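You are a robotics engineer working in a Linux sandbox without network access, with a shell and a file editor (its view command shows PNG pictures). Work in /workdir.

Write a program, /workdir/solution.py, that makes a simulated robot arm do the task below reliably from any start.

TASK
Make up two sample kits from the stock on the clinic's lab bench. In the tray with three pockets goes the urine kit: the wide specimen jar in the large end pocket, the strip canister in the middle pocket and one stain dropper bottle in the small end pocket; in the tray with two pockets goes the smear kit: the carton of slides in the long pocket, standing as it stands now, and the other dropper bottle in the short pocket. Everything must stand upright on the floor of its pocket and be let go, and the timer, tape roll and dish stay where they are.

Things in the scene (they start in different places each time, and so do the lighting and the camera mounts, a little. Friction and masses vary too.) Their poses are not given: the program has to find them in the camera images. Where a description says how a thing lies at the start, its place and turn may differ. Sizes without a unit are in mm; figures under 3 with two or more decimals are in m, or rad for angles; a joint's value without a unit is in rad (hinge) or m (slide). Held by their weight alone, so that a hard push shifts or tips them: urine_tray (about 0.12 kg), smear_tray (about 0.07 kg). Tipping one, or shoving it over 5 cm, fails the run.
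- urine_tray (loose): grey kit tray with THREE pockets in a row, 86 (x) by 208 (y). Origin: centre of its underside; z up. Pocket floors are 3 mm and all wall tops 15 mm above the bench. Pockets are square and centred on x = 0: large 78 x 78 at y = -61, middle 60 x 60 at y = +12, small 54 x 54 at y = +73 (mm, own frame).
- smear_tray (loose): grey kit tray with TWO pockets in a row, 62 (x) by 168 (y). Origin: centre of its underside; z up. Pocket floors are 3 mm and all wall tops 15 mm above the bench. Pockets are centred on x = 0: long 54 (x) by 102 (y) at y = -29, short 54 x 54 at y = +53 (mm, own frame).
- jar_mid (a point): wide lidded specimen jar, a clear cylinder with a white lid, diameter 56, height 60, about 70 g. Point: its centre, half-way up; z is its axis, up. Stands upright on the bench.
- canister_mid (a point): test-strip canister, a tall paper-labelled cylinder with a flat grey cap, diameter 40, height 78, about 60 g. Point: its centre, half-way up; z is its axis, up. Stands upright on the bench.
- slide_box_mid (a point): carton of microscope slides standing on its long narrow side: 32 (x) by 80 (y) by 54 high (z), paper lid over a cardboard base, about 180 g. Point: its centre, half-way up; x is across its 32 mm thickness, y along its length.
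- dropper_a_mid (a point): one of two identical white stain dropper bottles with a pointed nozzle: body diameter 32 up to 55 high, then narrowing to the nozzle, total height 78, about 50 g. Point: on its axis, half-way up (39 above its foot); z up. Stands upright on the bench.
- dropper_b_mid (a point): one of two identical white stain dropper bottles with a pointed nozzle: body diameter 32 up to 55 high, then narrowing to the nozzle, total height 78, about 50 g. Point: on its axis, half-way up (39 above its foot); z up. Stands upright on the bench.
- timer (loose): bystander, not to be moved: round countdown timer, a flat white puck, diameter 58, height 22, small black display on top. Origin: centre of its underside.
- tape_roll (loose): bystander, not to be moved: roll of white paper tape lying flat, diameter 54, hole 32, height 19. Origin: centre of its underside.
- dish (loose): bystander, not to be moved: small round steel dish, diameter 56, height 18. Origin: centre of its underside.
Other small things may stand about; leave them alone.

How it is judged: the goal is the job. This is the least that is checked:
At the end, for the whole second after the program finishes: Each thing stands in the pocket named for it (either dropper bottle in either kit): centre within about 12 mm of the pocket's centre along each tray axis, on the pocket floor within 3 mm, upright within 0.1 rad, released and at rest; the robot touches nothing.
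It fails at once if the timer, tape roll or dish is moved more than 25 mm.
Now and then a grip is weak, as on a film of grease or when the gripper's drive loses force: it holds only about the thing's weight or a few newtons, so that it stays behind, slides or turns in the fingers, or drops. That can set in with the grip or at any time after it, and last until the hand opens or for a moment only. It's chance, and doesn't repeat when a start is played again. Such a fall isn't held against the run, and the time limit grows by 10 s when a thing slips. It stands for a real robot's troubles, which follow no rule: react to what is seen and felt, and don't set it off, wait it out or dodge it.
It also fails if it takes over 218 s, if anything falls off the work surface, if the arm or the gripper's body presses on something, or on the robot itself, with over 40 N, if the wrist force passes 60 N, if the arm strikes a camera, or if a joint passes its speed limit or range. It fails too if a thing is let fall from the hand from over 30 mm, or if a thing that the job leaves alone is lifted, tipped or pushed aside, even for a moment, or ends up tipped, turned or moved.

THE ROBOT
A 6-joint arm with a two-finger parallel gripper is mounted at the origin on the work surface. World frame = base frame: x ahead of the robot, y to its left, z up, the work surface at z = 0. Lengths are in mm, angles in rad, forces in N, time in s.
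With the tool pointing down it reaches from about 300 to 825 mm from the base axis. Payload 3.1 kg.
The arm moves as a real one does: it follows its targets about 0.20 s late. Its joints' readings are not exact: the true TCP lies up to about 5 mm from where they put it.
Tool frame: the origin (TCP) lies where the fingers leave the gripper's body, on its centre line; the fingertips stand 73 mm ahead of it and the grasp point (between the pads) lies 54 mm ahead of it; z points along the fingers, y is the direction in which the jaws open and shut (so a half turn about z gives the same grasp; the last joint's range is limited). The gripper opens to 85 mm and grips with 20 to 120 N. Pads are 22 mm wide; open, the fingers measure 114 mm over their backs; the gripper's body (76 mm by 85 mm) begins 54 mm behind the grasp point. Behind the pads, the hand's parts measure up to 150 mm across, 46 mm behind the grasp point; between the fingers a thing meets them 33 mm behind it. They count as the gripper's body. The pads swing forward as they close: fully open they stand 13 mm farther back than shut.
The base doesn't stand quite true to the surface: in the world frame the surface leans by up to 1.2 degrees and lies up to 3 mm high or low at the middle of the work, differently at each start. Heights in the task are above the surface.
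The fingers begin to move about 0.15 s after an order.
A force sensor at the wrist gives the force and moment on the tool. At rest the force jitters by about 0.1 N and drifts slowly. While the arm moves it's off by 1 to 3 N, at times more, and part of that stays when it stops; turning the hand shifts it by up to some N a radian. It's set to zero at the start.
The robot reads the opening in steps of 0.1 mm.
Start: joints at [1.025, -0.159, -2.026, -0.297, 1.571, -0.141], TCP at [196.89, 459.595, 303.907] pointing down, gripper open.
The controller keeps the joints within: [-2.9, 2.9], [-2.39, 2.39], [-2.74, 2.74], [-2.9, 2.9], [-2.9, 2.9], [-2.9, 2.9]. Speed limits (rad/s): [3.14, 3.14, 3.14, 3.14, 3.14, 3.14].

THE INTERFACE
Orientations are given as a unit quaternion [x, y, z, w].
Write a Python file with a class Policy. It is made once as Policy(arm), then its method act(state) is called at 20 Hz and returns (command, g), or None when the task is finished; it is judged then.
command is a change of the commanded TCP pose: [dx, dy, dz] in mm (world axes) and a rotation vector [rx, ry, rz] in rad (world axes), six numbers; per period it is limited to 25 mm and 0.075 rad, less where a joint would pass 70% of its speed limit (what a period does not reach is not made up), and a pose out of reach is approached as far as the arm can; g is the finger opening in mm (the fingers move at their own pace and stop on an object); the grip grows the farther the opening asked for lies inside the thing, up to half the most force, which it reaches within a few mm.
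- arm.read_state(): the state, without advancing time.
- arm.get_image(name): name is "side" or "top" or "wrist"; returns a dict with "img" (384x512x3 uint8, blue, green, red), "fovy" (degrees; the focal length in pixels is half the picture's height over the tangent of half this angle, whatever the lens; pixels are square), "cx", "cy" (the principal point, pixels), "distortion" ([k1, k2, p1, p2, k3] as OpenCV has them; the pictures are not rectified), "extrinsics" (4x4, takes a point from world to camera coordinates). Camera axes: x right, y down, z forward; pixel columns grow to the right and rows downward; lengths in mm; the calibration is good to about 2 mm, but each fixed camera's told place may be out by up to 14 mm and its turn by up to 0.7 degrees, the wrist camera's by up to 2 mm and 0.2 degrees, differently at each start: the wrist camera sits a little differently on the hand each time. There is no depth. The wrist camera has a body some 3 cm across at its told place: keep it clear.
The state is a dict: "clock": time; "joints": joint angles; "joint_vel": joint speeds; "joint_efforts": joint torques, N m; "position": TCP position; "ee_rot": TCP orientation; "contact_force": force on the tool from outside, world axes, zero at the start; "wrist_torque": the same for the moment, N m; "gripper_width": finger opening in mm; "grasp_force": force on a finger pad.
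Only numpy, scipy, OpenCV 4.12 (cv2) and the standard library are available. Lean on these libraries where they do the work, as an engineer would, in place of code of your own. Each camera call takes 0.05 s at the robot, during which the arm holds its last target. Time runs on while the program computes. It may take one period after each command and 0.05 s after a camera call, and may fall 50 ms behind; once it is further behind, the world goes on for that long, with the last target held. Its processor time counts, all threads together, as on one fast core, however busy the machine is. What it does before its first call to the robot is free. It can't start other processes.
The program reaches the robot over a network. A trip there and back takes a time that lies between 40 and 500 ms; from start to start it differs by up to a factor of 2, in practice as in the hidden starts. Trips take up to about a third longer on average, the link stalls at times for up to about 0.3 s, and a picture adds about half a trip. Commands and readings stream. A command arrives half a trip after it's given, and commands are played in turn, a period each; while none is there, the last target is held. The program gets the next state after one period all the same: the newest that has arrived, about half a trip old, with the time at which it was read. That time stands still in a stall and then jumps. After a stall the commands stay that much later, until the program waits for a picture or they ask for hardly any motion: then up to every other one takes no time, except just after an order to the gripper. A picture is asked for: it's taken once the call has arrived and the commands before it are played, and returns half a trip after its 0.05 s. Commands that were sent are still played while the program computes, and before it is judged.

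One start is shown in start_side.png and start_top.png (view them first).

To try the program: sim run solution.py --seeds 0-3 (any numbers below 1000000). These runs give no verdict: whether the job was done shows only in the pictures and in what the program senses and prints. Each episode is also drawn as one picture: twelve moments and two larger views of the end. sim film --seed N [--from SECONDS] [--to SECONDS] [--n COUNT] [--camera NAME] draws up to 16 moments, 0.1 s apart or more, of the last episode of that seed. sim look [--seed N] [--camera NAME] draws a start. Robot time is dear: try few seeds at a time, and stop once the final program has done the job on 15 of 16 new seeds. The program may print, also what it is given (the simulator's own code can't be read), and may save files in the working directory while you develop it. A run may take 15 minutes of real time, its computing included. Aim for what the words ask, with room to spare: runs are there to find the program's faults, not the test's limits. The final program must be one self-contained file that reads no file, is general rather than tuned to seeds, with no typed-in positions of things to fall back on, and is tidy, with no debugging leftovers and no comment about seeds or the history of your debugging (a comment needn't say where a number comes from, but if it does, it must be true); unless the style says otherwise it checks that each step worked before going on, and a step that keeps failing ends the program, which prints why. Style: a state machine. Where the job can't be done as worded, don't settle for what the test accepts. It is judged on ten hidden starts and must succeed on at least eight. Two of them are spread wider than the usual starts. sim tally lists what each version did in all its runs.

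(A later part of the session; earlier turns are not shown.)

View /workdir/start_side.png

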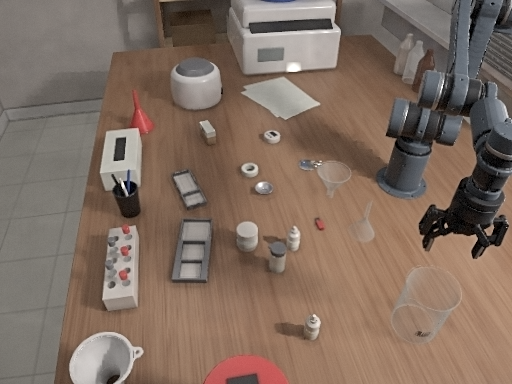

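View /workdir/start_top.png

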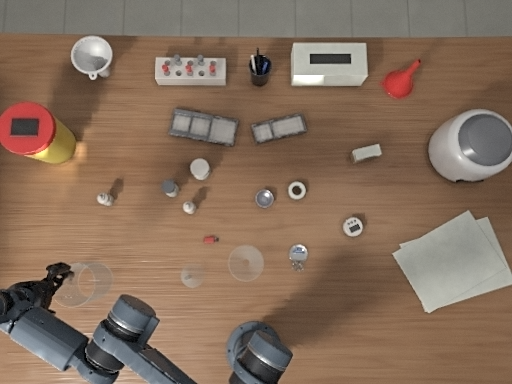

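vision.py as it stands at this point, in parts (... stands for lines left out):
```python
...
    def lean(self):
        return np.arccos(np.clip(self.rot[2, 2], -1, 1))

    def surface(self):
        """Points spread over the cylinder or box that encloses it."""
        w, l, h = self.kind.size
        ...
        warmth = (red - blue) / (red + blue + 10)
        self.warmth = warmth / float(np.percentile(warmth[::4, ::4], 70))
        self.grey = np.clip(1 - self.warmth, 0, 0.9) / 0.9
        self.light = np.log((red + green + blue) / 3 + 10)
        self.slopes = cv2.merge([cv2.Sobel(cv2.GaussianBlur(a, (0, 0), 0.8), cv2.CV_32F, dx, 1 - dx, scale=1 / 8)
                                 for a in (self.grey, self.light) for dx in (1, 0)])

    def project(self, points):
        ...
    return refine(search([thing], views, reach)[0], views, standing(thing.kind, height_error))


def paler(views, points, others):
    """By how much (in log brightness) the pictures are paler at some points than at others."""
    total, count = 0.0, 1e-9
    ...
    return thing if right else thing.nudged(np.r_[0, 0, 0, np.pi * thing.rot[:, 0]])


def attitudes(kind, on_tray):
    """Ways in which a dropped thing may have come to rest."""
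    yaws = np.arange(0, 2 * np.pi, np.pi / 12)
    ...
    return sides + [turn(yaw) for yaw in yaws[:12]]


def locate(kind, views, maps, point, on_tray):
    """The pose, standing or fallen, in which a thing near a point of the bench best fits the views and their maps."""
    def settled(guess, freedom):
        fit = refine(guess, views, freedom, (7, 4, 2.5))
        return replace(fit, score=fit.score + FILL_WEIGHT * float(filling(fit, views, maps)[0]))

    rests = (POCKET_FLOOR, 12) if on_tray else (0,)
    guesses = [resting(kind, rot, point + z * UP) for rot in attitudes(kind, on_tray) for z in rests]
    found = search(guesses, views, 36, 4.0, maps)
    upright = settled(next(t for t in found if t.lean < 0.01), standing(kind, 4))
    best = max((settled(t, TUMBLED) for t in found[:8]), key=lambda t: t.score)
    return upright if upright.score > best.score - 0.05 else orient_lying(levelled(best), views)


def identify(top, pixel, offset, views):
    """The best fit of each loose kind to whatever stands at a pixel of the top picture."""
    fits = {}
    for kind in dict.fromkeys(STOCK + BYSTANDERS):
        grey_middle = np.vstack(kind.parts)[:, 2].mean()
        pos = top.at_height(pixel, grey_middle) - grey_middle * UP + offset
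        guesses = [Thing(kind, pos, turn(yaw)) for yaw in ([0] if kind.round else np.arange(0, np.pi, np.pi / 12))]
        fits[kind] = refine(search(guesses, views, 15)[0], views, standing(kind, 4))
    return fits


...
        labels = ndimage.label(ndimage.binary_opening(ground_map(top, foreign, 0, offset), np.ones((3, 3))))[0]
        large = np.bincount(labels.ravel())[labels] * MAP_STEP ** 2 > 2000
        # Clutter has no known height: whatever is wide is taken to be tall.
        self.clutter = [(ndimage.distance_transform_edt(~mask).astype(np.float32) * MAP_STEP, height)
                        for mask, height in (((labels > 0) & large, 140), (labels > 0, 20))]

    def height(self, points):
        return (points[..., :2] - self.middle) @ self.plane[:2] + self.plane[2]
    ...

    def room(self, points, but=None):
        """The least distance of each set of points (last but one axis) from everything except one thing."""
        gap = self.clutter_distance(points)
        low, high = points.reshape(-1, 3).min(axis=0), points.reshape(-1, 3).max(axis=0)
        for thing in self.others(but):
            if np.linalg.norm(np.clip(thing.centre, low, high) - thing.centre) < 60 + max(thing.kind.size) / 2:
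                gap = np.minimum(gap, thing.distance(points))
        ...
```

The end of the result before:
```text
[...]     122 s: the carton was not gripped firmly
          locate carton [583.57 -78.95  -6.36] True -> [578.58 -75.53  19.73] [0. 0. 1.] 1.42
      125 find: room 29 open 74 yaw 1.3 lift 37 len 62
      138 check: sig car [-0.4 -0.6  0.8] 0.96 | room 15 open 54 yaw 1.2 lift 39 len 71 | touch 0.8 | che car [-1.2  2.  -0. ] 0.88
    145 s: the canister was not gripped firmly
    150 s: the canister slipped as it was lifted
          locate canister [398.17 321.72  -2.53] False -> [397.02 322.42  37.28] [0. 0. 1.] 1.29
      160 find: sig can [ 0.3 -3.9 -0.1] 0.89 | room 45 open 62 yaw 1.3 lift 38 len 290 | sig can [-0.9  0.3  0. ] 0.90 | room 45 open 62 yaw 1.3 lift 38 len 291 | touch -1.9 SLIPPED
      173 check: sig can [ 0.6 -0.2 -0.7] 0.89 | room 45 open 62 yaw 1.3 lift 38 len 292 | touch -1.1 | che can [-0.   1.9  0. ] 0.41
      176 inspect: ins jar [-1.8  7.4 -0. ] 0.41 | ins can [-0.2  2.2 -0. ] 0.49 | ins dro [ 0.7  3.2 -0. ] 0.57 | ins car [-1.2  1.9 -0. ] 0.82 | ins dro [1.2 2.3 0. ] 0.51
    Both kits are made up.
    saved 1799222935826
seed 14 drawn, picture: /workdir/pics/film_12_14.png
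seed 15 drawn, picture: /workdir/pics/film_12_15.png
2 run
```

View /workdir/pics/film_12_14.png

```bash
cd /workdir; python3 show.py 1799222860369 20 53; cp m.png m0.png; python3 show.py 1799222935826 105 140; cp m.png m1.png;  python3 show.py 1799222860369 70 100; cp m.png m2.png
```

View /workdir/m0.png

View /workdir/m1.png

View /workdir/m2.png

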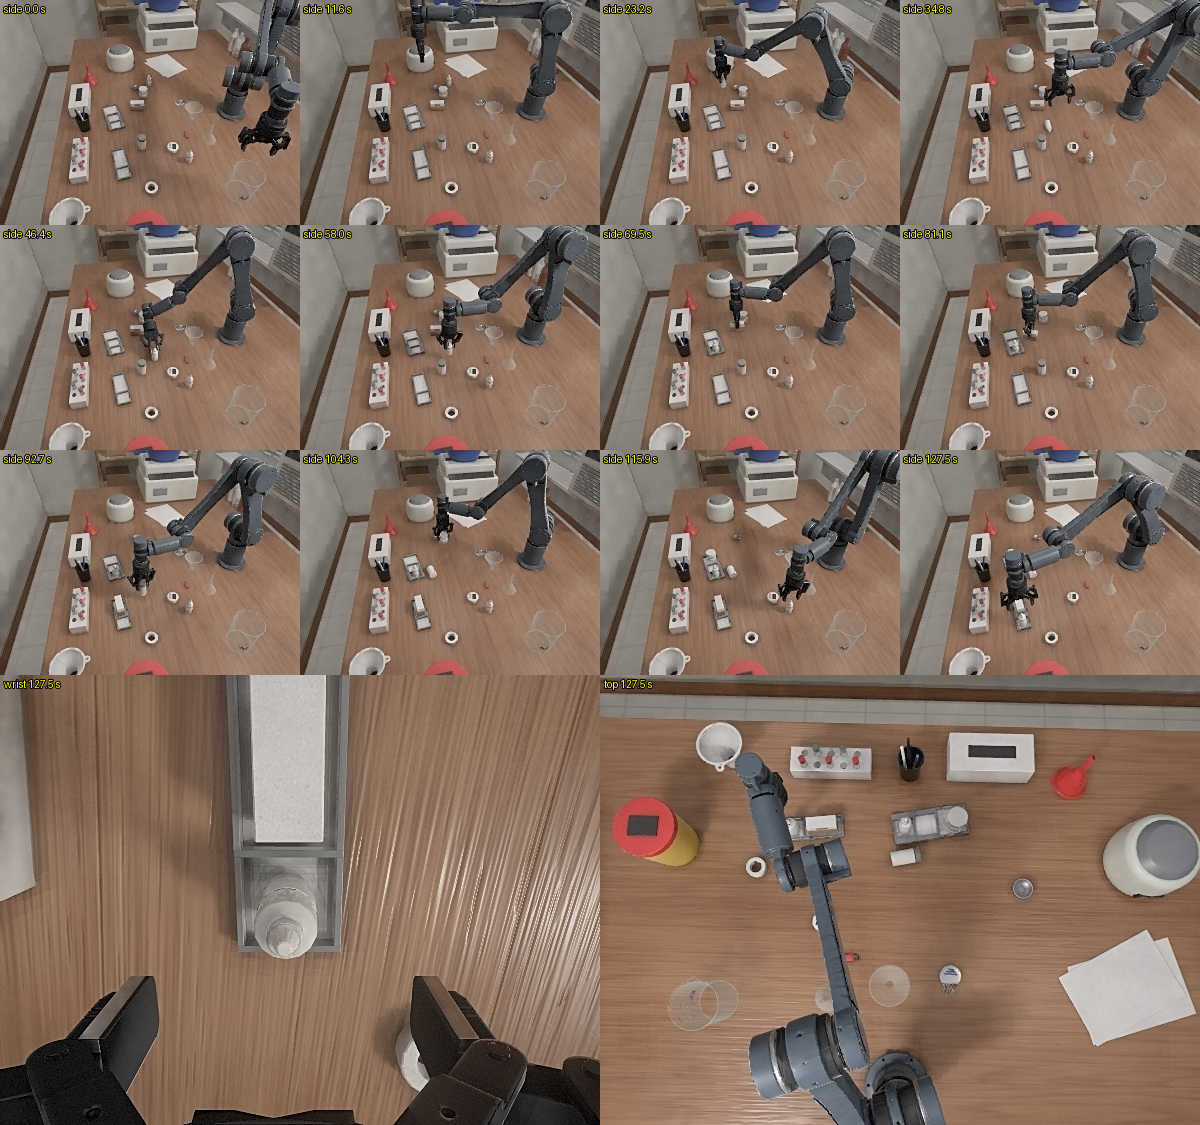

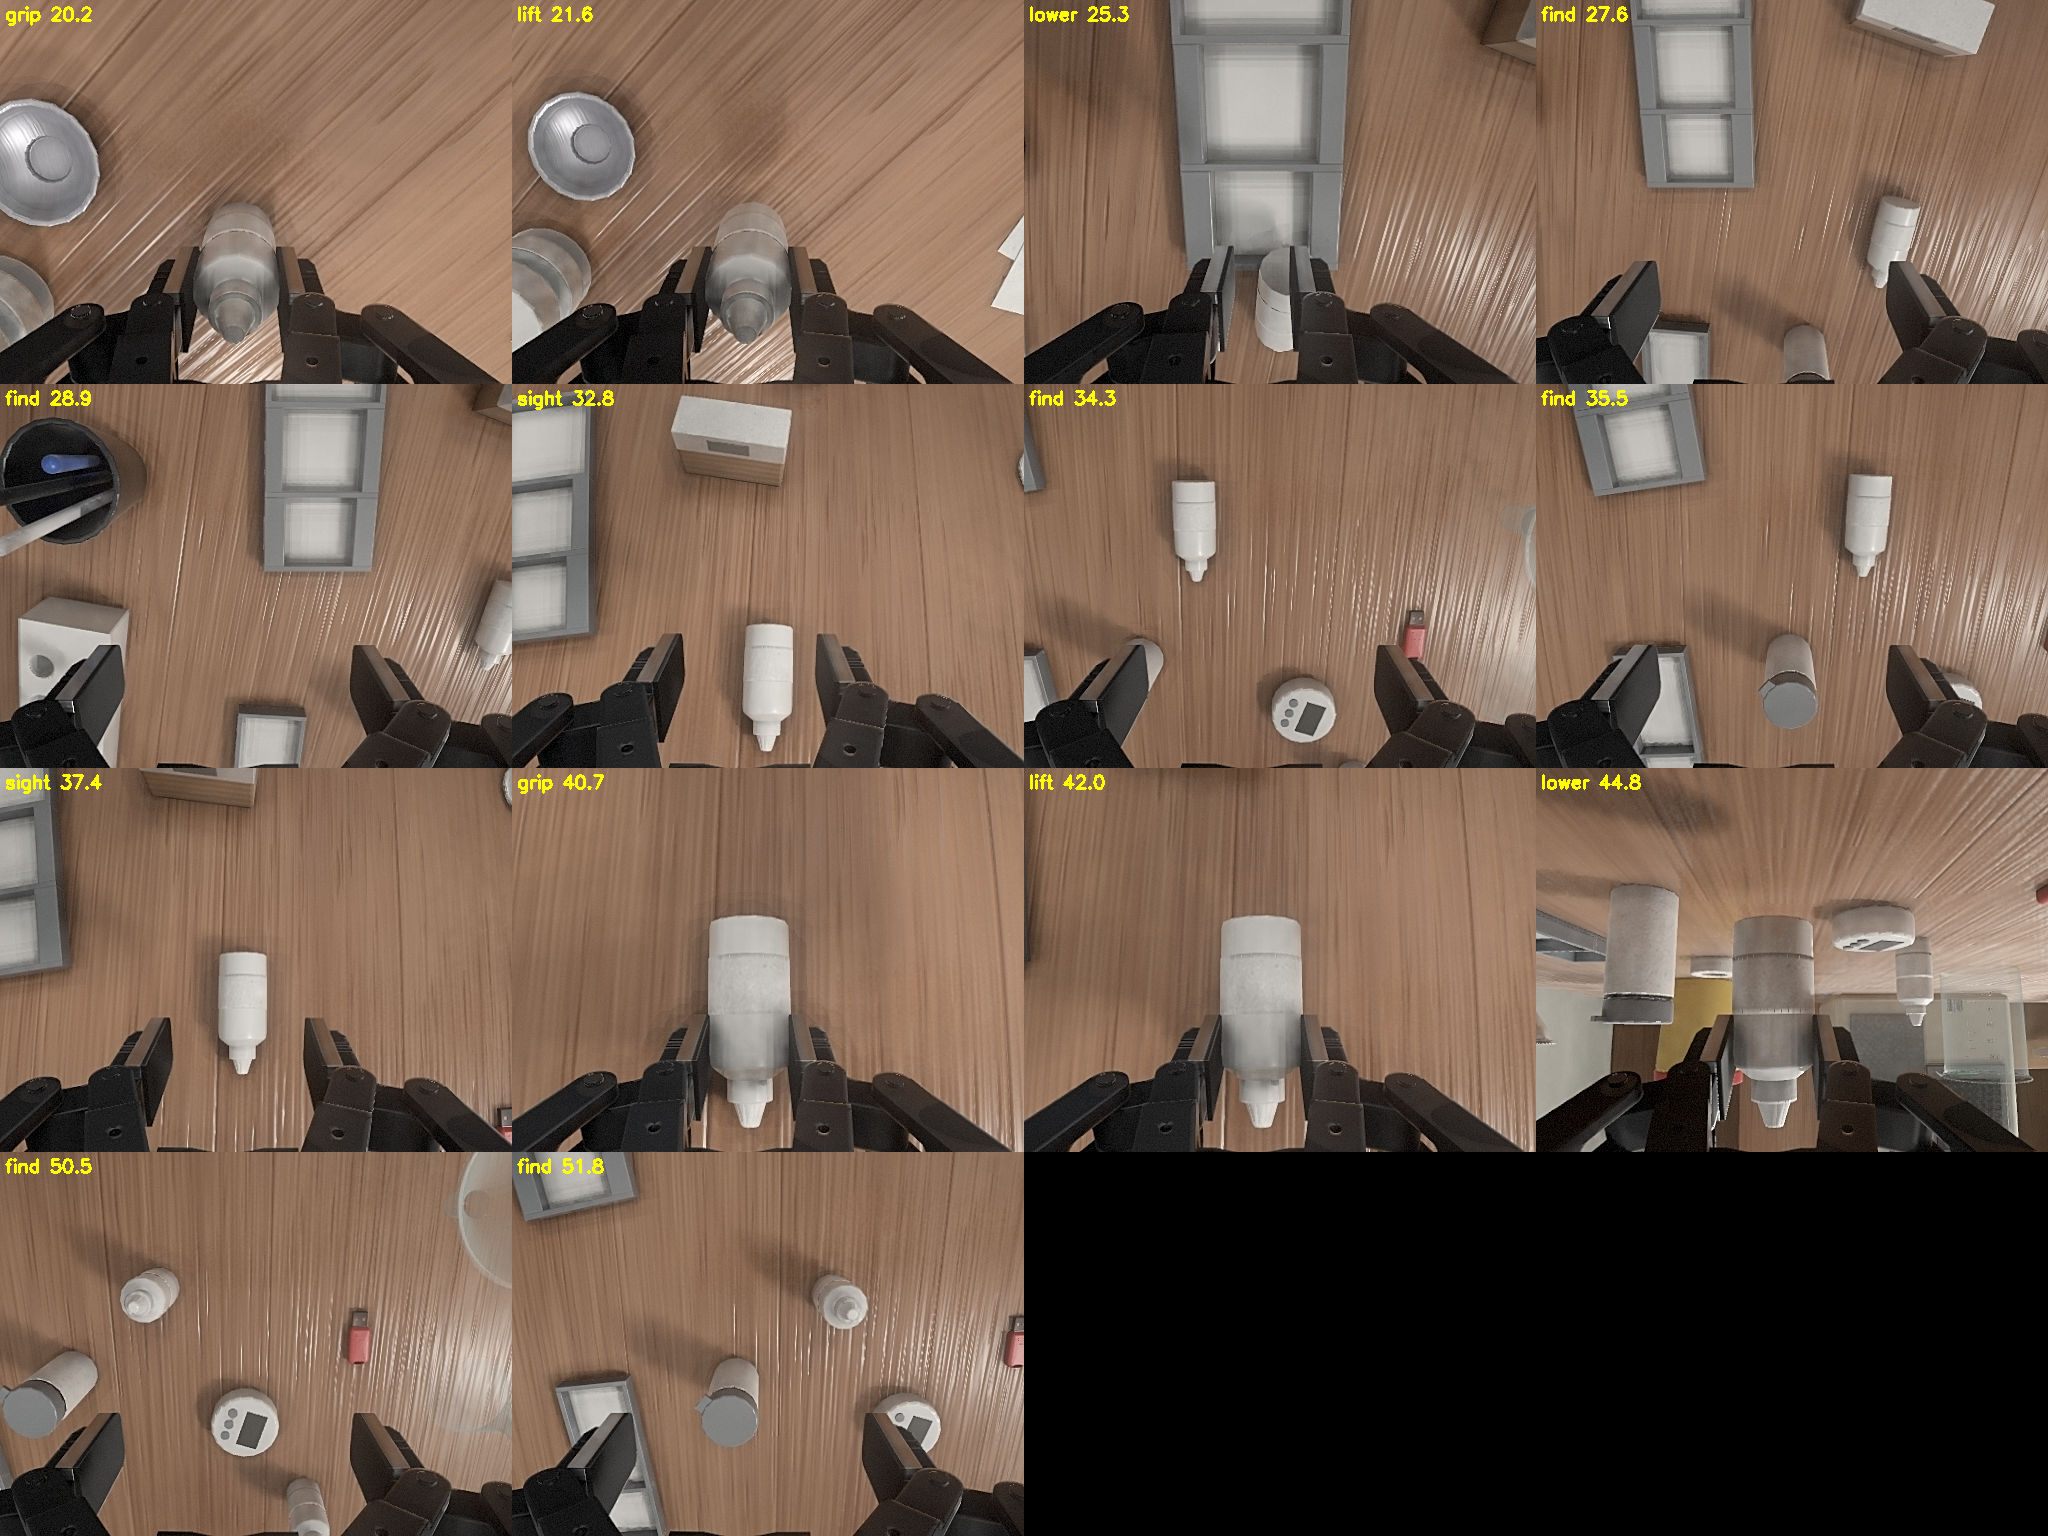

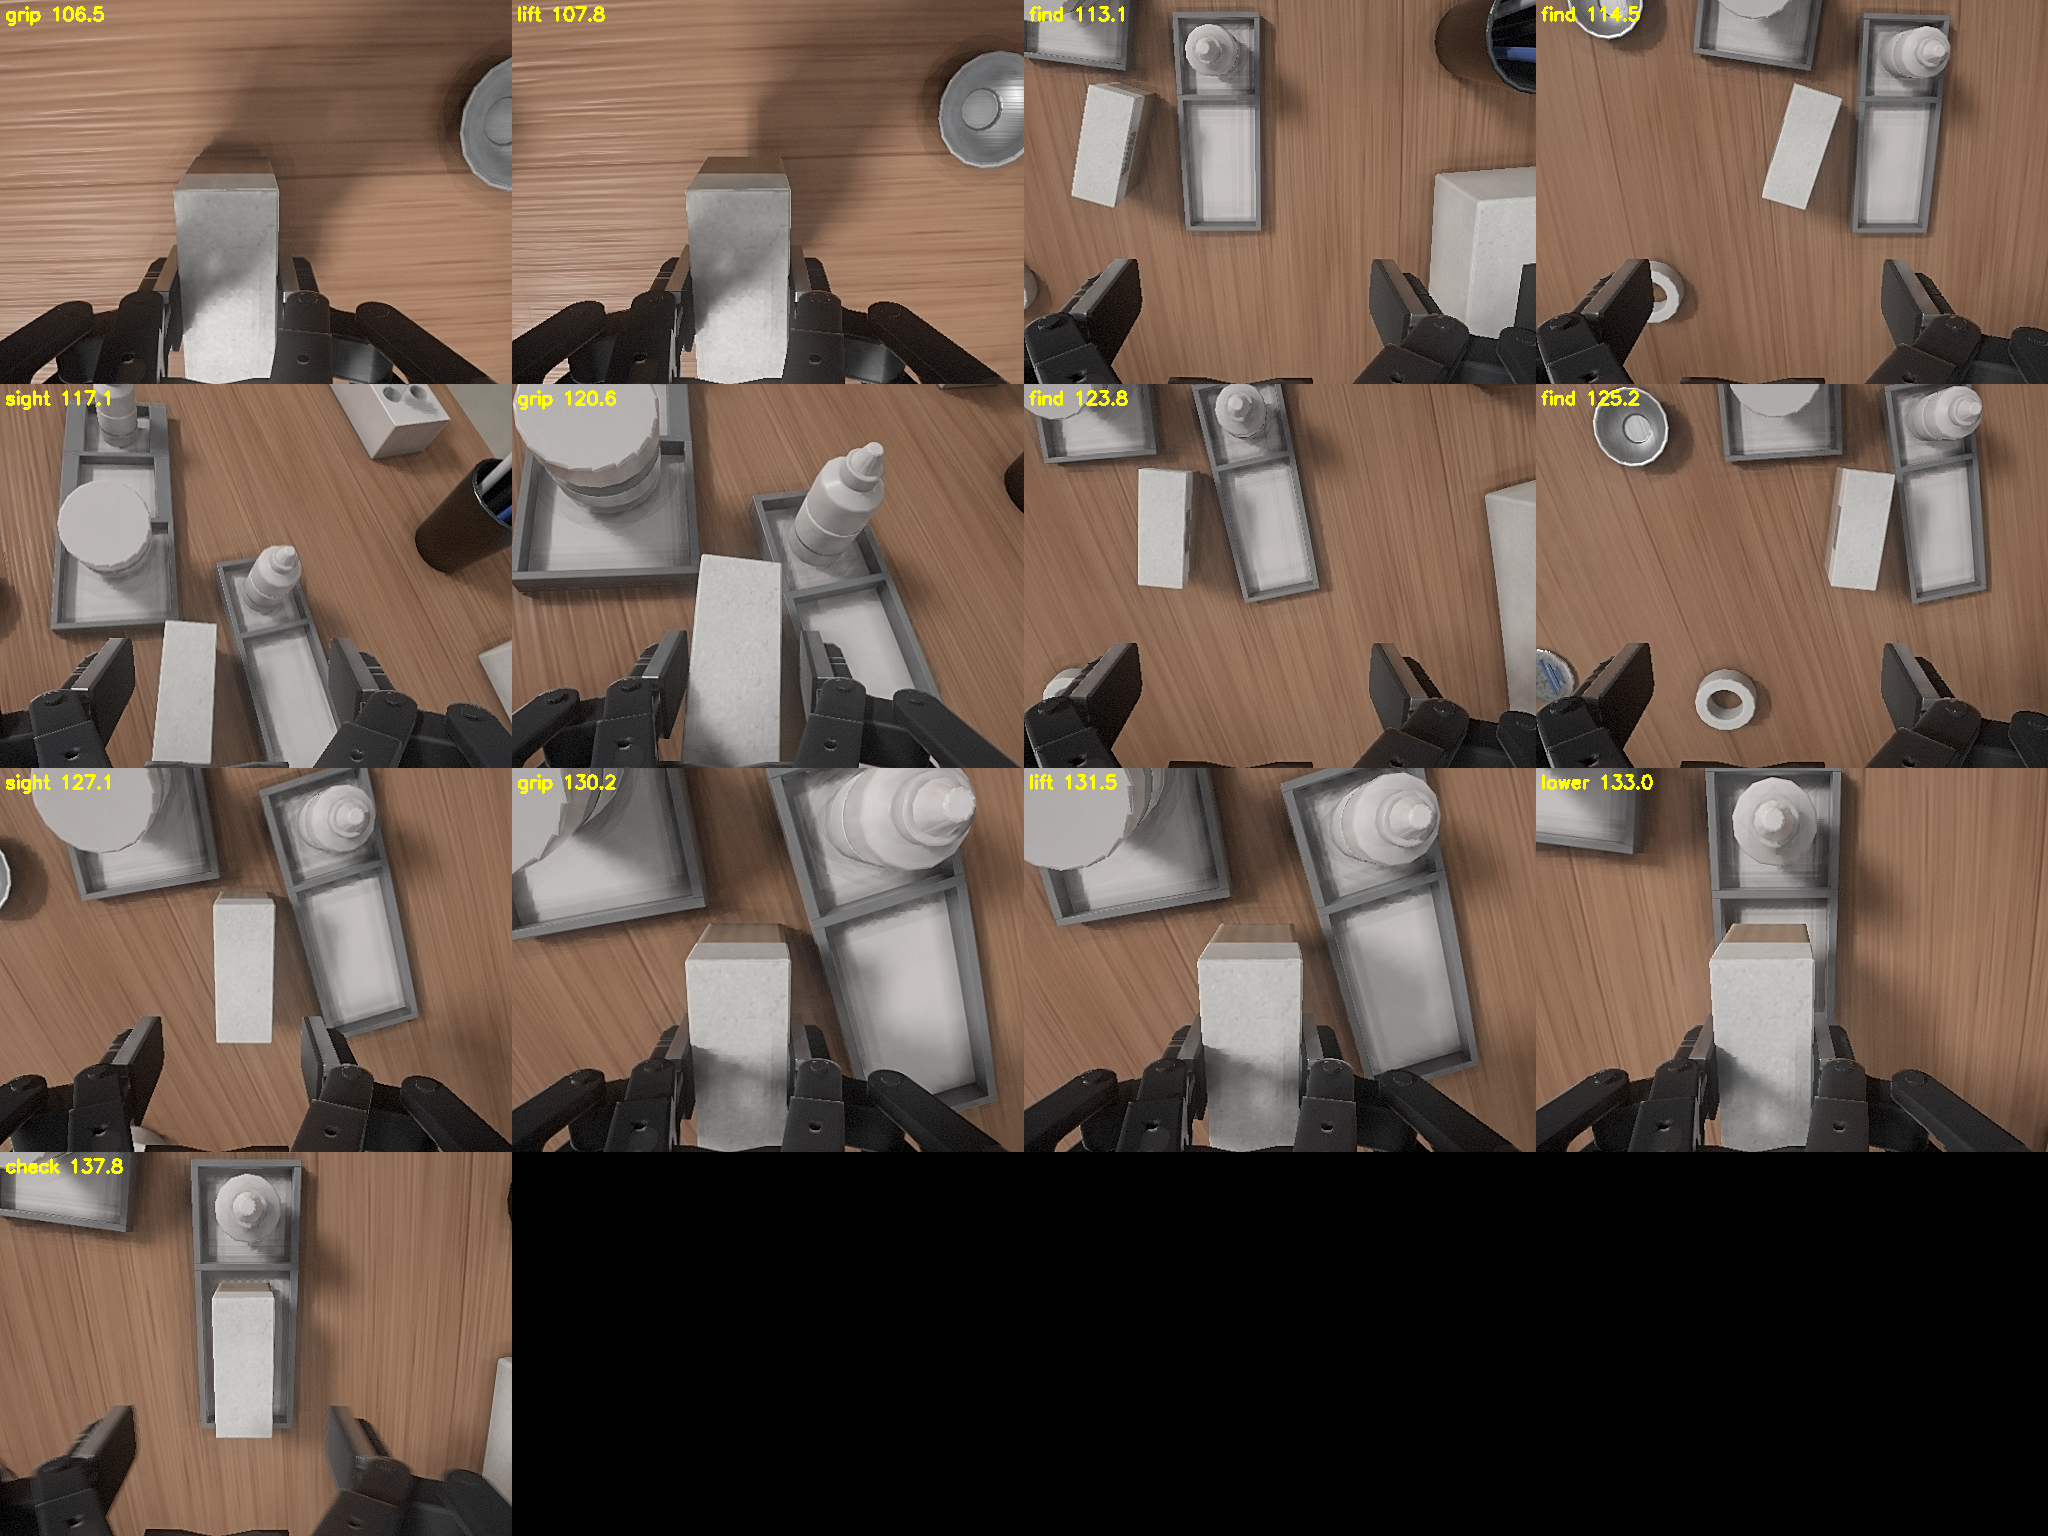

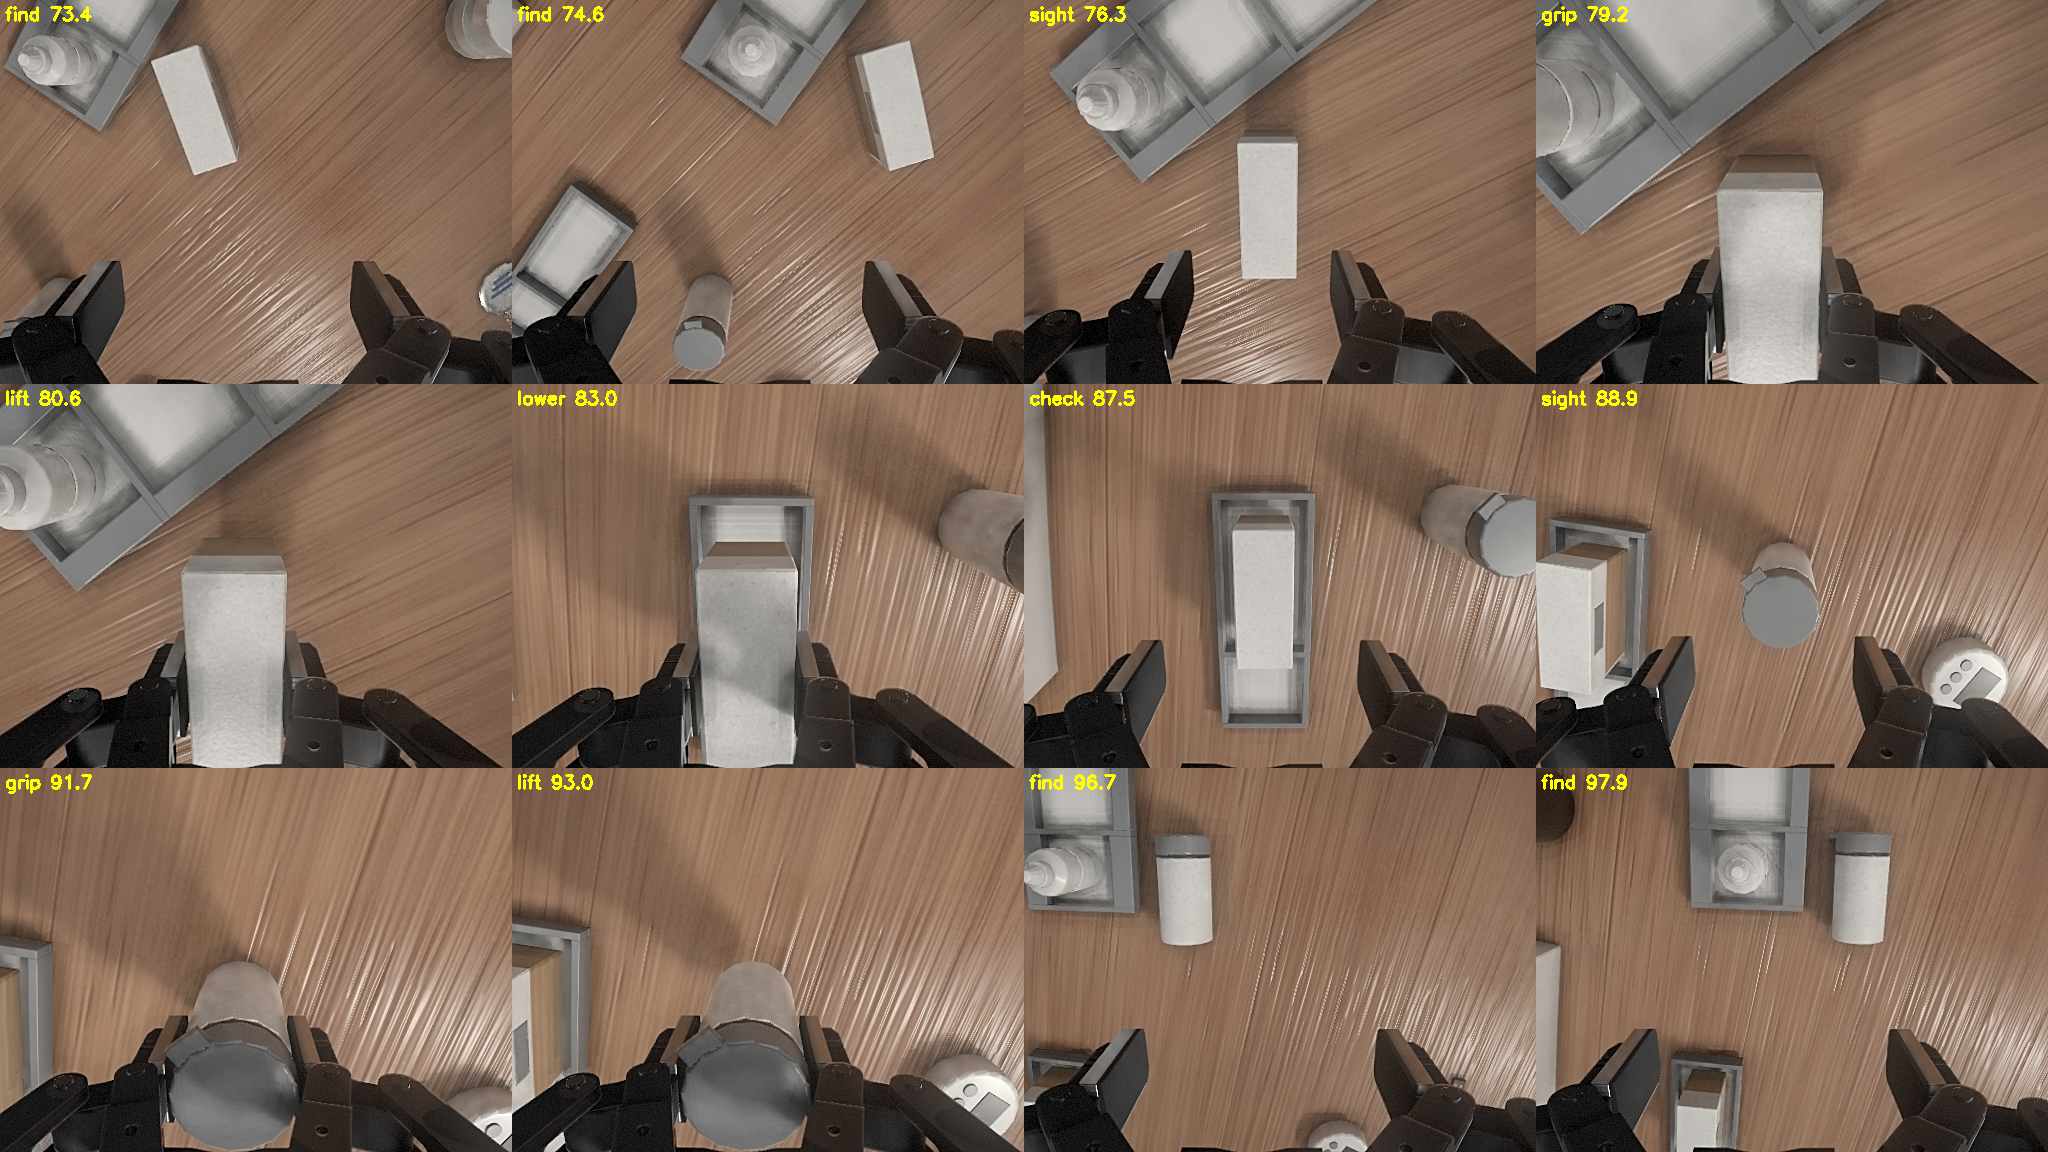

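```bash
cd /workdir; python3 - <<'E'
def sub(s,a,b):
    assert s.count(a)==1,(s.count(a),a); return s.replace(a,b)
s=open('vision.py').read()
s=sub(s,"        self.light = np.log((red + green + blue) / 3 + 10)\n","        self.light = np.log((red + green + blue) / 3 + 10)\n        self.yellow = (green - blue) / (np.abs(red - blue) + 15)\n")
a=s.index("def paler("); b=s.index("def attitudes(")
s=s[:a]+'''def exceeds(views, channel, points, others):
    """Whether a channel of the views is higher at some points than at others."""
    total = 0.0
    for view in views:
        a, b, image = view.project(points), view.project(others), getattr(view, channel)
        total += ((sample(image, a) - sample(image, b)) * sample(view.valid, a) * sample(view.valid, b)).sum()
    return total > 0


def orient_tray(tray, views):
    """The tray, turned end for end if its dark dividers lie the other way round."""
    dividers = block(range(-18, 19, 3), [y + l / 2 + 2 for y, _, l in tray.kind.pockets[:-1]], (tray.kind.size[2],))
    turned = replace(tray, rot=tray.rot @ turn(np.pi))
    return tray if exceeds(views, "light", turned.world(dividers), tray.world(dividers)) else turned


def orient_lying(thing, views):
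    """A lying thing, turned end for end if its colours lie the other way round."""
    if thing.kind is DROPPER or abs(thing.rot[2, 2]) > 0.75:
        return thing
    if thing.kind is CARTON:  # the outline shows only the lid; the cardboard base may be on either side of it
        lid = thing.kind.parts[0].mean(axis=0)
        rot = thing.rot @ rotation(np.pi * upmost(thing))
        turned = replace(thing, rot=rot, pos=thing.world(lid) - rot @ lid)
        base = block((-8, 0, 8), (-25, 0, 25), (8, 18, 28))
        return thing if exceeds(views, "yellow", thing.world(base), turned.world(base)) else turned
    pale, dark = (thing.world(lathe((thing.kind.size[0] / 2, z))) for z in thing.kind.pale_dark)
    upper = np.argsort(pale[:, 2])[-5:]
    return thing if exceeds(views, "light", pale[upper], dark[upper]) else thing.nudged(np.r_[0, 0, 0, np.pi * thing.rot[:, 0]])


'''+s[b:]
a=s.index("def locate("); b=s.index("def identify(")
s=s[:a]+'''def locate(kind, views, maps, point, on_tray):
    """The pose, standing or fallen, in which a thing near a point of the bench best fits the views and their maps."""
    rests = (POCKET_FLOOR / 2, 12) if on_tray else (0,)

    def fitted(guess, freedom):
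        fit = refine(guess, views, freedom, (7, 4, 2.5))
        afloat = abs(fit.surface()[:, 2].min() - point[2] - rests[-1] / 2) - rests[-1] / 2 - 5
        return replace(fit, score=fit.score + FILL_WEIGHT * float(filling(fit, views, maps)[0]) - 0.02 * max(afloat, 0))

    def candidates(spot):
        guesses = [resting(kind, rot, spot + z * UP) for rot in attitudes(kind, on_tray) for z in rests]
        return search(guesses, views, 36, 4.0, maps)

    found = candidates(point)
    seen_at = np.r_[found[0].world(kind.parts[0].mean(axis=0))[:2], point[2]]
    if np.linalg.norm(seen_at - point) > 20:
        found = candidates(seen_at)
    upright = max((fitted(t, standing(kind, 4)) for t in [t for t in found if t.lean < 0.01][:3]), key=lambda t: t.score)
    best = max((fitted(t, TUMBLED) for t in found[:8]), key=lambda t: t.score)
    return upright if upright.score > best.score - 0.05 else orient_lying(levelled(best), views)


'''+s[b:]
s=sub(s,'''        self.clutter = [(ndimage.distance_transform_edt(~mask).astype(np.float32) * MAP_STEP, height)
                        for mask, height in (((labels > 0) & large, 140), (labels > 0, 20))]
''','''        self.clutter = [((ndimage.distance_transform_edt(~mask) - ndimage.distance_transform_edt(mask)) * MAP_STEP, height)
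                        for mask, height in (((labels > 0) & large, 150), (labels > 0, 20))]
''')
s=sub(s,'''        gap = self.clutter_distance(points)
''','''        gap = self.clutter_distance(points)
        gap = np.where(points[..., 2] > 75, np.maximum(gap, 2 + gap / 15), gap)  # a guessed height is a last resort, not a bar
''')
open('vision.py','w').write(s)

s=open('robot.py').read()
s=sub(s,"(half, half + 7, half + 14.5), (tip,))","(half, half + 5, half + 10), (tip,))")
s=sub(s,"(half + 14.5,), (tip - 14,))","(half + 14.5,), (tip - 12,))")
a=s.index("def righting_grasps("); b=s.index("class Planner:")
s=s[:a]+'''def righting_grasps(thing):
    """Slanted grasps from which a fallen thing can be given a quarter turn towards standing."""
    x, y, _ = np.eye(3)
    up, frames, rises = upmost(thing), [(thing, 0.0)], (0, 8, 16)
    if thing.kind.round and abs(up[2]) < 0.5:  # a lying cylinder can also be approached leaning to either side
        spin = np.arctan2(up[1], up[0]) - np.pi / 2
        frames = [(replace(thing, rot=thing.rot @ turn(spin + roll)), roll) for roll in (0, -0.2, 0.2, -0.38, 0.38)]
        up, rises = y, (0,)
    turns = [(x, UP)] if abs(up[1]) > 0.5 else [(UP if abs(up[0]) > 0.5 else x, side * y) for side in (1, -1)]
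    middle = (30 if thing.kind is DROPPER else thing.kind.size[2] / 2) * UP
    for (frame, roll), (jaw, next_up), side, slant, shift, rise, back, spare in product(
            frames, turns, (1, -1), (0.35, 0.55, 0.75, 0.95), (0, 14), rises, (6, 11), (20, 12)):
        approach = -np.cos(slant) * up - np.sin(slant) * next_up
        grasp = make_grasp(frame, side * jaw, approach, middle + shift * next_up + rise * up - back * approach, spare, next_up)
        on_pad = back < fingertip(grasp.width) - GRASP_POINT - 5
        if on_pad and grasp.held.distance(PALM - GRASP_POINT * UP).min() > 3:
            yield grasp, 0.1 * (shift + rise + back) + 0.25 * (20 - spare) + 4 * abs(slant - 0.7) + 5 * abs(roll)


'''+s[b:]
s=sub(s,'''    def room(self, poses, points, but=None):
        """Clearance of points that move''','''    def way_out(self, pose):
        """The path from a grasp, first back along the fingers and then up, to where the hand clears the stock."""
        rise = max(0, self.bench.height(pose) + HOVER + 25 * np.linalg.norm(pose[3:5]) - pose[2])
        back = pose - np.r_[0.4 * rise * tool_rotation(pose)[:, 2], 0, 0, 0]
        return bezier(pose, back, np.r_[back[:2], pose[2] + rise, pose[3:]], count=12)

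    def room(self, poses, points, but=None):
        """Clearance of points that move''')
s=sub(s,'''        for opening in {grasp.opening for grasp, _ in options}:
            alike = [grasp for grasp, _ in options if grasp.opening == opening]
            for grasp, room in zip(alike, self.room([g.pose for g in alike], hand_points(opening, self.camera), thing)):
                grasp.room = room
''','''        for opening in {grasp.opening for grasp, _ in options}:
            alike, hand = [grasp for grasp, _ in options if grasp.opening == opening], hand_points(opening, self.camera)
            for grasp, room in zip(alike, self.room([g.pose for g in alike], hand, thing)):
                slanted = room > 0 and grasp.pose[3:5].round(2).any()
                grasp.room = self.room(self.way_out(grasp.pose)[::3], hand, thing).min() if slanted else room
''')
a=s.index("    def hover(self"); b=s.index("    def withdraw(self")
s=s[:a]+s[b:]
s=sub(s,'''        top = self.hover(robot.pose)
        back = np.r_[-0.4 * (top[2] - robot.pose[2]) * tool_rotation(robot.pose)[:, 2], 0, 0, 0]
        yield from robot.follow(bezier(robot.pose, robot.pose + back, top + back * [1, 1, 0, 0, 0, 0]), 1.5 * NEAR_SPEED)
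''','''        yield from robot.follow(self.planner.way_out(robot.pose), 1.5 * NEAR_SPEED)
''')
s=sub(s,"self.view_of(point, 190, aside)","self.view_of(point, 205, aside)")
a=s.index("    def plan(self"); b=s.index("    # ---- states")
s=s[:a]+'''    def plan(self, job):
        """A grasp for a job's thing and a pose to put it in: its pocket if it is ready for that, else the open bench."""
        thing, planner = job.thing, self.planner
        tray_yaw = np.arctan2(job.tray.rot[1, 1], job.tray.rot[0, 1])
        grasps = planner.grasps(thing, self.robot.pose[5], [wrap(tray_yaw), wrap(tray_yaw + np.pi)])
        options = []
        for grasp in grasps[:40]:
            targets = job.targets() if job.ready else planner.free_places(thing, grasp.next_up)
            target, merit = planner.best_place(thing, grasp, targets)
            if np.isfinite(merit):
                options.append((grasp.merit + 0.5 * merit, grasp, target))
            if len(options) == 8:
                break
        return max(options, key=lambda option: option[0])[1:] if options else (None, None)

'''+s[b:]
s=sub(s,'''    setbacks: int = 0

''','''    in_the_way: bool = False
    setbacks: int = 0

    @property
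    def ready(self):
        """Whether its next move is into its pocket."""
        return not (self.thing.fallen or self.in_the_way)

''')
s=sub(s,"upright_grasps(thing) if thing.lean < 0.7 else righting_grasps(thing)","righting_grasps(thing) if thing.fallen else upright_grasps(thing)")
a=s.index("    def choose(self"); b=s.index("    def sight(self")
s=s[:a]+'''    def choose(self):
        """Go to the next thing: a fallen or half-moved one first, else the nearest that is easy to get at."""
        waiting = sorted((job for job in self.jobs if not job.done), key=lambda job: (
            not job.in_the_way, not job.thing.fallen, job is not self.job, np.linalg.norm(job.thing.pos[:2] - self.robot.pose[:2])))
        if not waiting:
            return self.inspect
        options = []
        for job in waiting:
            grasp, _ = self.plan(job)
            if grasp and (grasp.room > 9 or job is self.job or not job.ready):
                options = [(job, grasp)]
                break
            options += [(job, grasp)] if grasp else []
        if not options:
            self.job = waiting[0]
            return self.make_room
        self.job, self.grasp = max(options, key=lambda option: option[1].room)
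        self.robot.opening = self.grasp.opening
        yield from self.travel(self.planner.way_out(self.grasp.pose)[-1])
        return self.sight

    def make_room(self):
        """The current thing cannot be got at: have its nearest neighbour taken out of its pocket for a while."""
        def gap(job):
            return job.thing.distance(self.job.thing.centre)

        self.setback("is hemmed in")
        neighbour = min((job for job in self.jobs if job.done), key=gap, default=None)
        if neighbour is None or gap(neighbour) > 120:
            raise Failure(f"there is no room or reach to move the {self.job.thing.kind.name}")
        neighbour.done, neighbour.in_the_way = False, True
        yield from self.robot.wait(PERIOD)
        return self.choose

'''+s[b:]
s=sub(s,"fit = levelled(refine(thing, [view], TUMBLED * 0.15))","fit = levelled(refine(search([thing], [view], 6, 2.0)[0], [view], TUMBLED * 0.15))")
s=sub(s,"self.to_pocket, self.slipped = thing.lean < 0.7, False","self.to_pocket, self.slipped = self.job.ready, False")
s=sub(s,'''        above = self.hover(grasp.pose)
        if np.abs(above - robot.pose)[:2].max() > 8 or np.abs(above - robot.pose)[3:].max() > 0.1:
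            yield from self.travel(above)
''','''        way_in = self.planner.way_out(grasp.pose)[::-1]
        yield from self.travel(way_in[0]) if np.abs(way_in[0] - robot.pose)[:2].max() > 10 or np.abs(way_in[0] - robot.pose)[3:].max() > 0.1 else ()
''')
s=sub(s,'''        yield from self.travel(way_in[0]) if np.abs(way_in[0] - robot.pose)[:2].max() > 10 or np.abs(way_in[0] - robot.pose)[3:].max() > 0.1 else ()
''','''        if np.any(np.abs(way_in[0] - robot.pose) > [10, 10, 10, 0.05, 0.05, 0.05]):
            yield from self.travel(way_in[0])
''')
s=sub(s,"robot.follow(bezier(robot.pose, above, above, grasp.pose), NEAR_SPEED, blocked)","robot.follow(way_in[2:], NEAR_SPEED, blocked)")
s=sub(s,'''        self.slipped = self.slipped or (yield from self.moved_in_hand()) or self.grip_is_weak()
        yield from robot.wait(0.1)
        if self.hand_is_empty():
            return self.dropped
        free = robot.force
''','''        if not (yield from robot.settle()):
            robot.trust_reading()
        self.slipped = self.slipped or (yield from self.moved_in_hand(0)) or self.grip_is_weak()
        if self.hand_is_empty():
            return self.dropped
        free = robot.force
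''')
s=sub(s,'''    def moved_in_hand(self):
        view = yield from self.robot.look()
''','''    def moved_in_hand(self, pause=LAG):
        view = yield from self.robot.look(pause)
''')
s=sub(s,'''    def look(self):''','''    def look(self, pause=LAG):''')
s=sub(s,'''        yield from self.wait(0.3)
        view = self.picture''','''        yield from self.wait(pause)
        view = self.picture''')
s=sub(s,"        yield from self.wait(0.3)\n        yield from self.wait(2.0","        yield from self.wait(LAG)\n        yield from self.wait(2.0")
s=sub(s,"self.robot.wait(0.3)","self.robot.wait(LAG)")
s=sub(s,"PERIOD = 0.05\n","PERIOD = 0.05\nLAG = 0.3  # time enough for the arm to catch up with its commands\n")
s=sub(s,"        job.done = job.fulfilled_by(job.thing)\n","        job.in_the_way = job.in_the_way and job.fulfilled_by(job.thing)\n        job.done = job.fulfilled_by(job.thing) and not job.in_the_way\n")
open('robot.py','w').write(s)
s=open('vision.py').read()
s=sub(s,'''    def surface(self):''','''    @property
    def fallen(self):
        return self.lean > 0.7

    def surface(self):''')
s=sub(s,'''    @property
    def lean''','''    @property
    def lean''')
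open('vision.py','w').write(s)
E
sh mk.sh; cat > t8.py <<'E'
from solution import *
import solution, pickle, glob, time
np.set_printoptions(precision=2,suppress=True,linewidth=200)
KN={k.name:k for k in STOCK+TRAYS+BYSTANDERS}
def load(key):
    f=min(glob.glob('data/r_*'),key=lambda f:abs(int(f[7:-4])-key)); rec,log,th=pickle.load(open(f,'rb'))
    return rec,log,[Thing(KN[n],p,r) for n,p,r in th]
def mk(r):
    v=View(r); v.raw=r
    rot=Rotation.from_quat(r['st']['ee_rot']).as_matrix(); v.rot=rot; v.tcp=r['st']['position']
    v.paint(v.valid,[b@rot.T+v.tcp for b in hand_blocks(r['st']['gripper_width'])],0); return v
def draw(v,things,c=None,sz=170,k=3):
    im=cv2.undistort(v.raw['img'],v.K,np.array(v.raw['distortion'])); im[v.valid==0,0]=160
    u0=v.project(things[0].centre) if c is None else np.array(c,float)
    im=cv2.resize(cv2.getRectSubPix(im,(sz,sz),tuple(map(float,u0))),None,fx=k,fy=k,interpolation=cv2.INTER_CUBIC)
    for t in things:
        p,n,s=outline(t,v)
        for u in v.project(t.world(p)): cv2.circle(im,tuple(np.rint((u-u0)*k+sz*k/2-.5).astype(int)),1,(0,255,0),-1)
    return im
def policy(rec,T):
    top=View(rec[0]); rough=rough_trays(top); off=np.mean([a.pos-b.pos for a,b in zip(T,rough)],axis=0)
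    P=Policy(None); P.bench=Bench(T,top,off); P.planner=Planner(P.bench,np.array([72.8,6.5,-70])); P.robot=Robot(None,rec[-1]['st']); return P
if __name__=='__main__':
    rec,log,T=load(1799222860369); P=policy(rec,T)
    P.bench.clutter=[(c*0+500,h) for c,h in P.bench.clutter]
    t0=time.time(); job=Job(T[3],T[0],12); g,tg=P.plan(job); print(time.time()-t0, g and (g.pose,g.room,g.opening,g.pose_for(tg)))
    if g: r=P.planner.route(T[3],g,g.pose_for(tg)); print(time.time()-t0,r[[0,-1]])
    v=mk([r for r in rec if r['tag']=='check' and abs(r['st']['clock']-87.5)<1][0])
    car=T[5]; P.bench.things=[T[0],T[1],car]; j=Job(car,T[1],-29); car.take(j.targets()[0])
    tr=P.trays_as_seen([v],9)[T[1]]; print(T[1].own(tr.pos),tr.score)
    w=v.without([tr]); tg=Job(car,tr,-29).targets()[0]; f=relocate(tg,[w],12,.5); print(tg.own(f.pos),f.score)
    print(match(tg,[w],np.arange(-12,13)[:,None]*tg.rot[:,1]))
    out=[draw(v,[f,tr],sz=260,k=2)]
    rec,log,T=load(1799222935826)
    for r in rec:
        if r['tag']=='inspect': out.append(draw(mk(r),T[:7],c=(256,150),sz=260,k=2))
    cv2.imwrite('m.png',np.hstack(out))
E
OMP_NUM_THREADS=1 python3 t8.py
```

View /workdir/m.png

```text
0.27509546279907227 (array([591.26, -15.17,  27.98,   0.38,  -0.12,  -1.34]), np.float64(5.629917842970263), np.float64(60.0), array([540.  ,  10.33,  46.17,  -1.22,  -0.  ,  -1.57]))
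0.29761791229248047 [[591.26 -15.17  83.17   0.38  -0.12  -1.34]
 [540.    10.33  83.17  -1.22  -0.    -1.57]]
[ 0.01  2.22 -0.15] 0.9227324724197388
[-1.06 -8.42 -0.17] 0.5981313586235046
[0.39 0.42 0.38 0.42 0.41 0.37 0.45 0.45 0.48 0.51 0.56 0.57 0.47 0.44 0.47 0.45 0.35 0.33 0.33 0.32 0.33 0.32 0.31 0.32 0.31]
```

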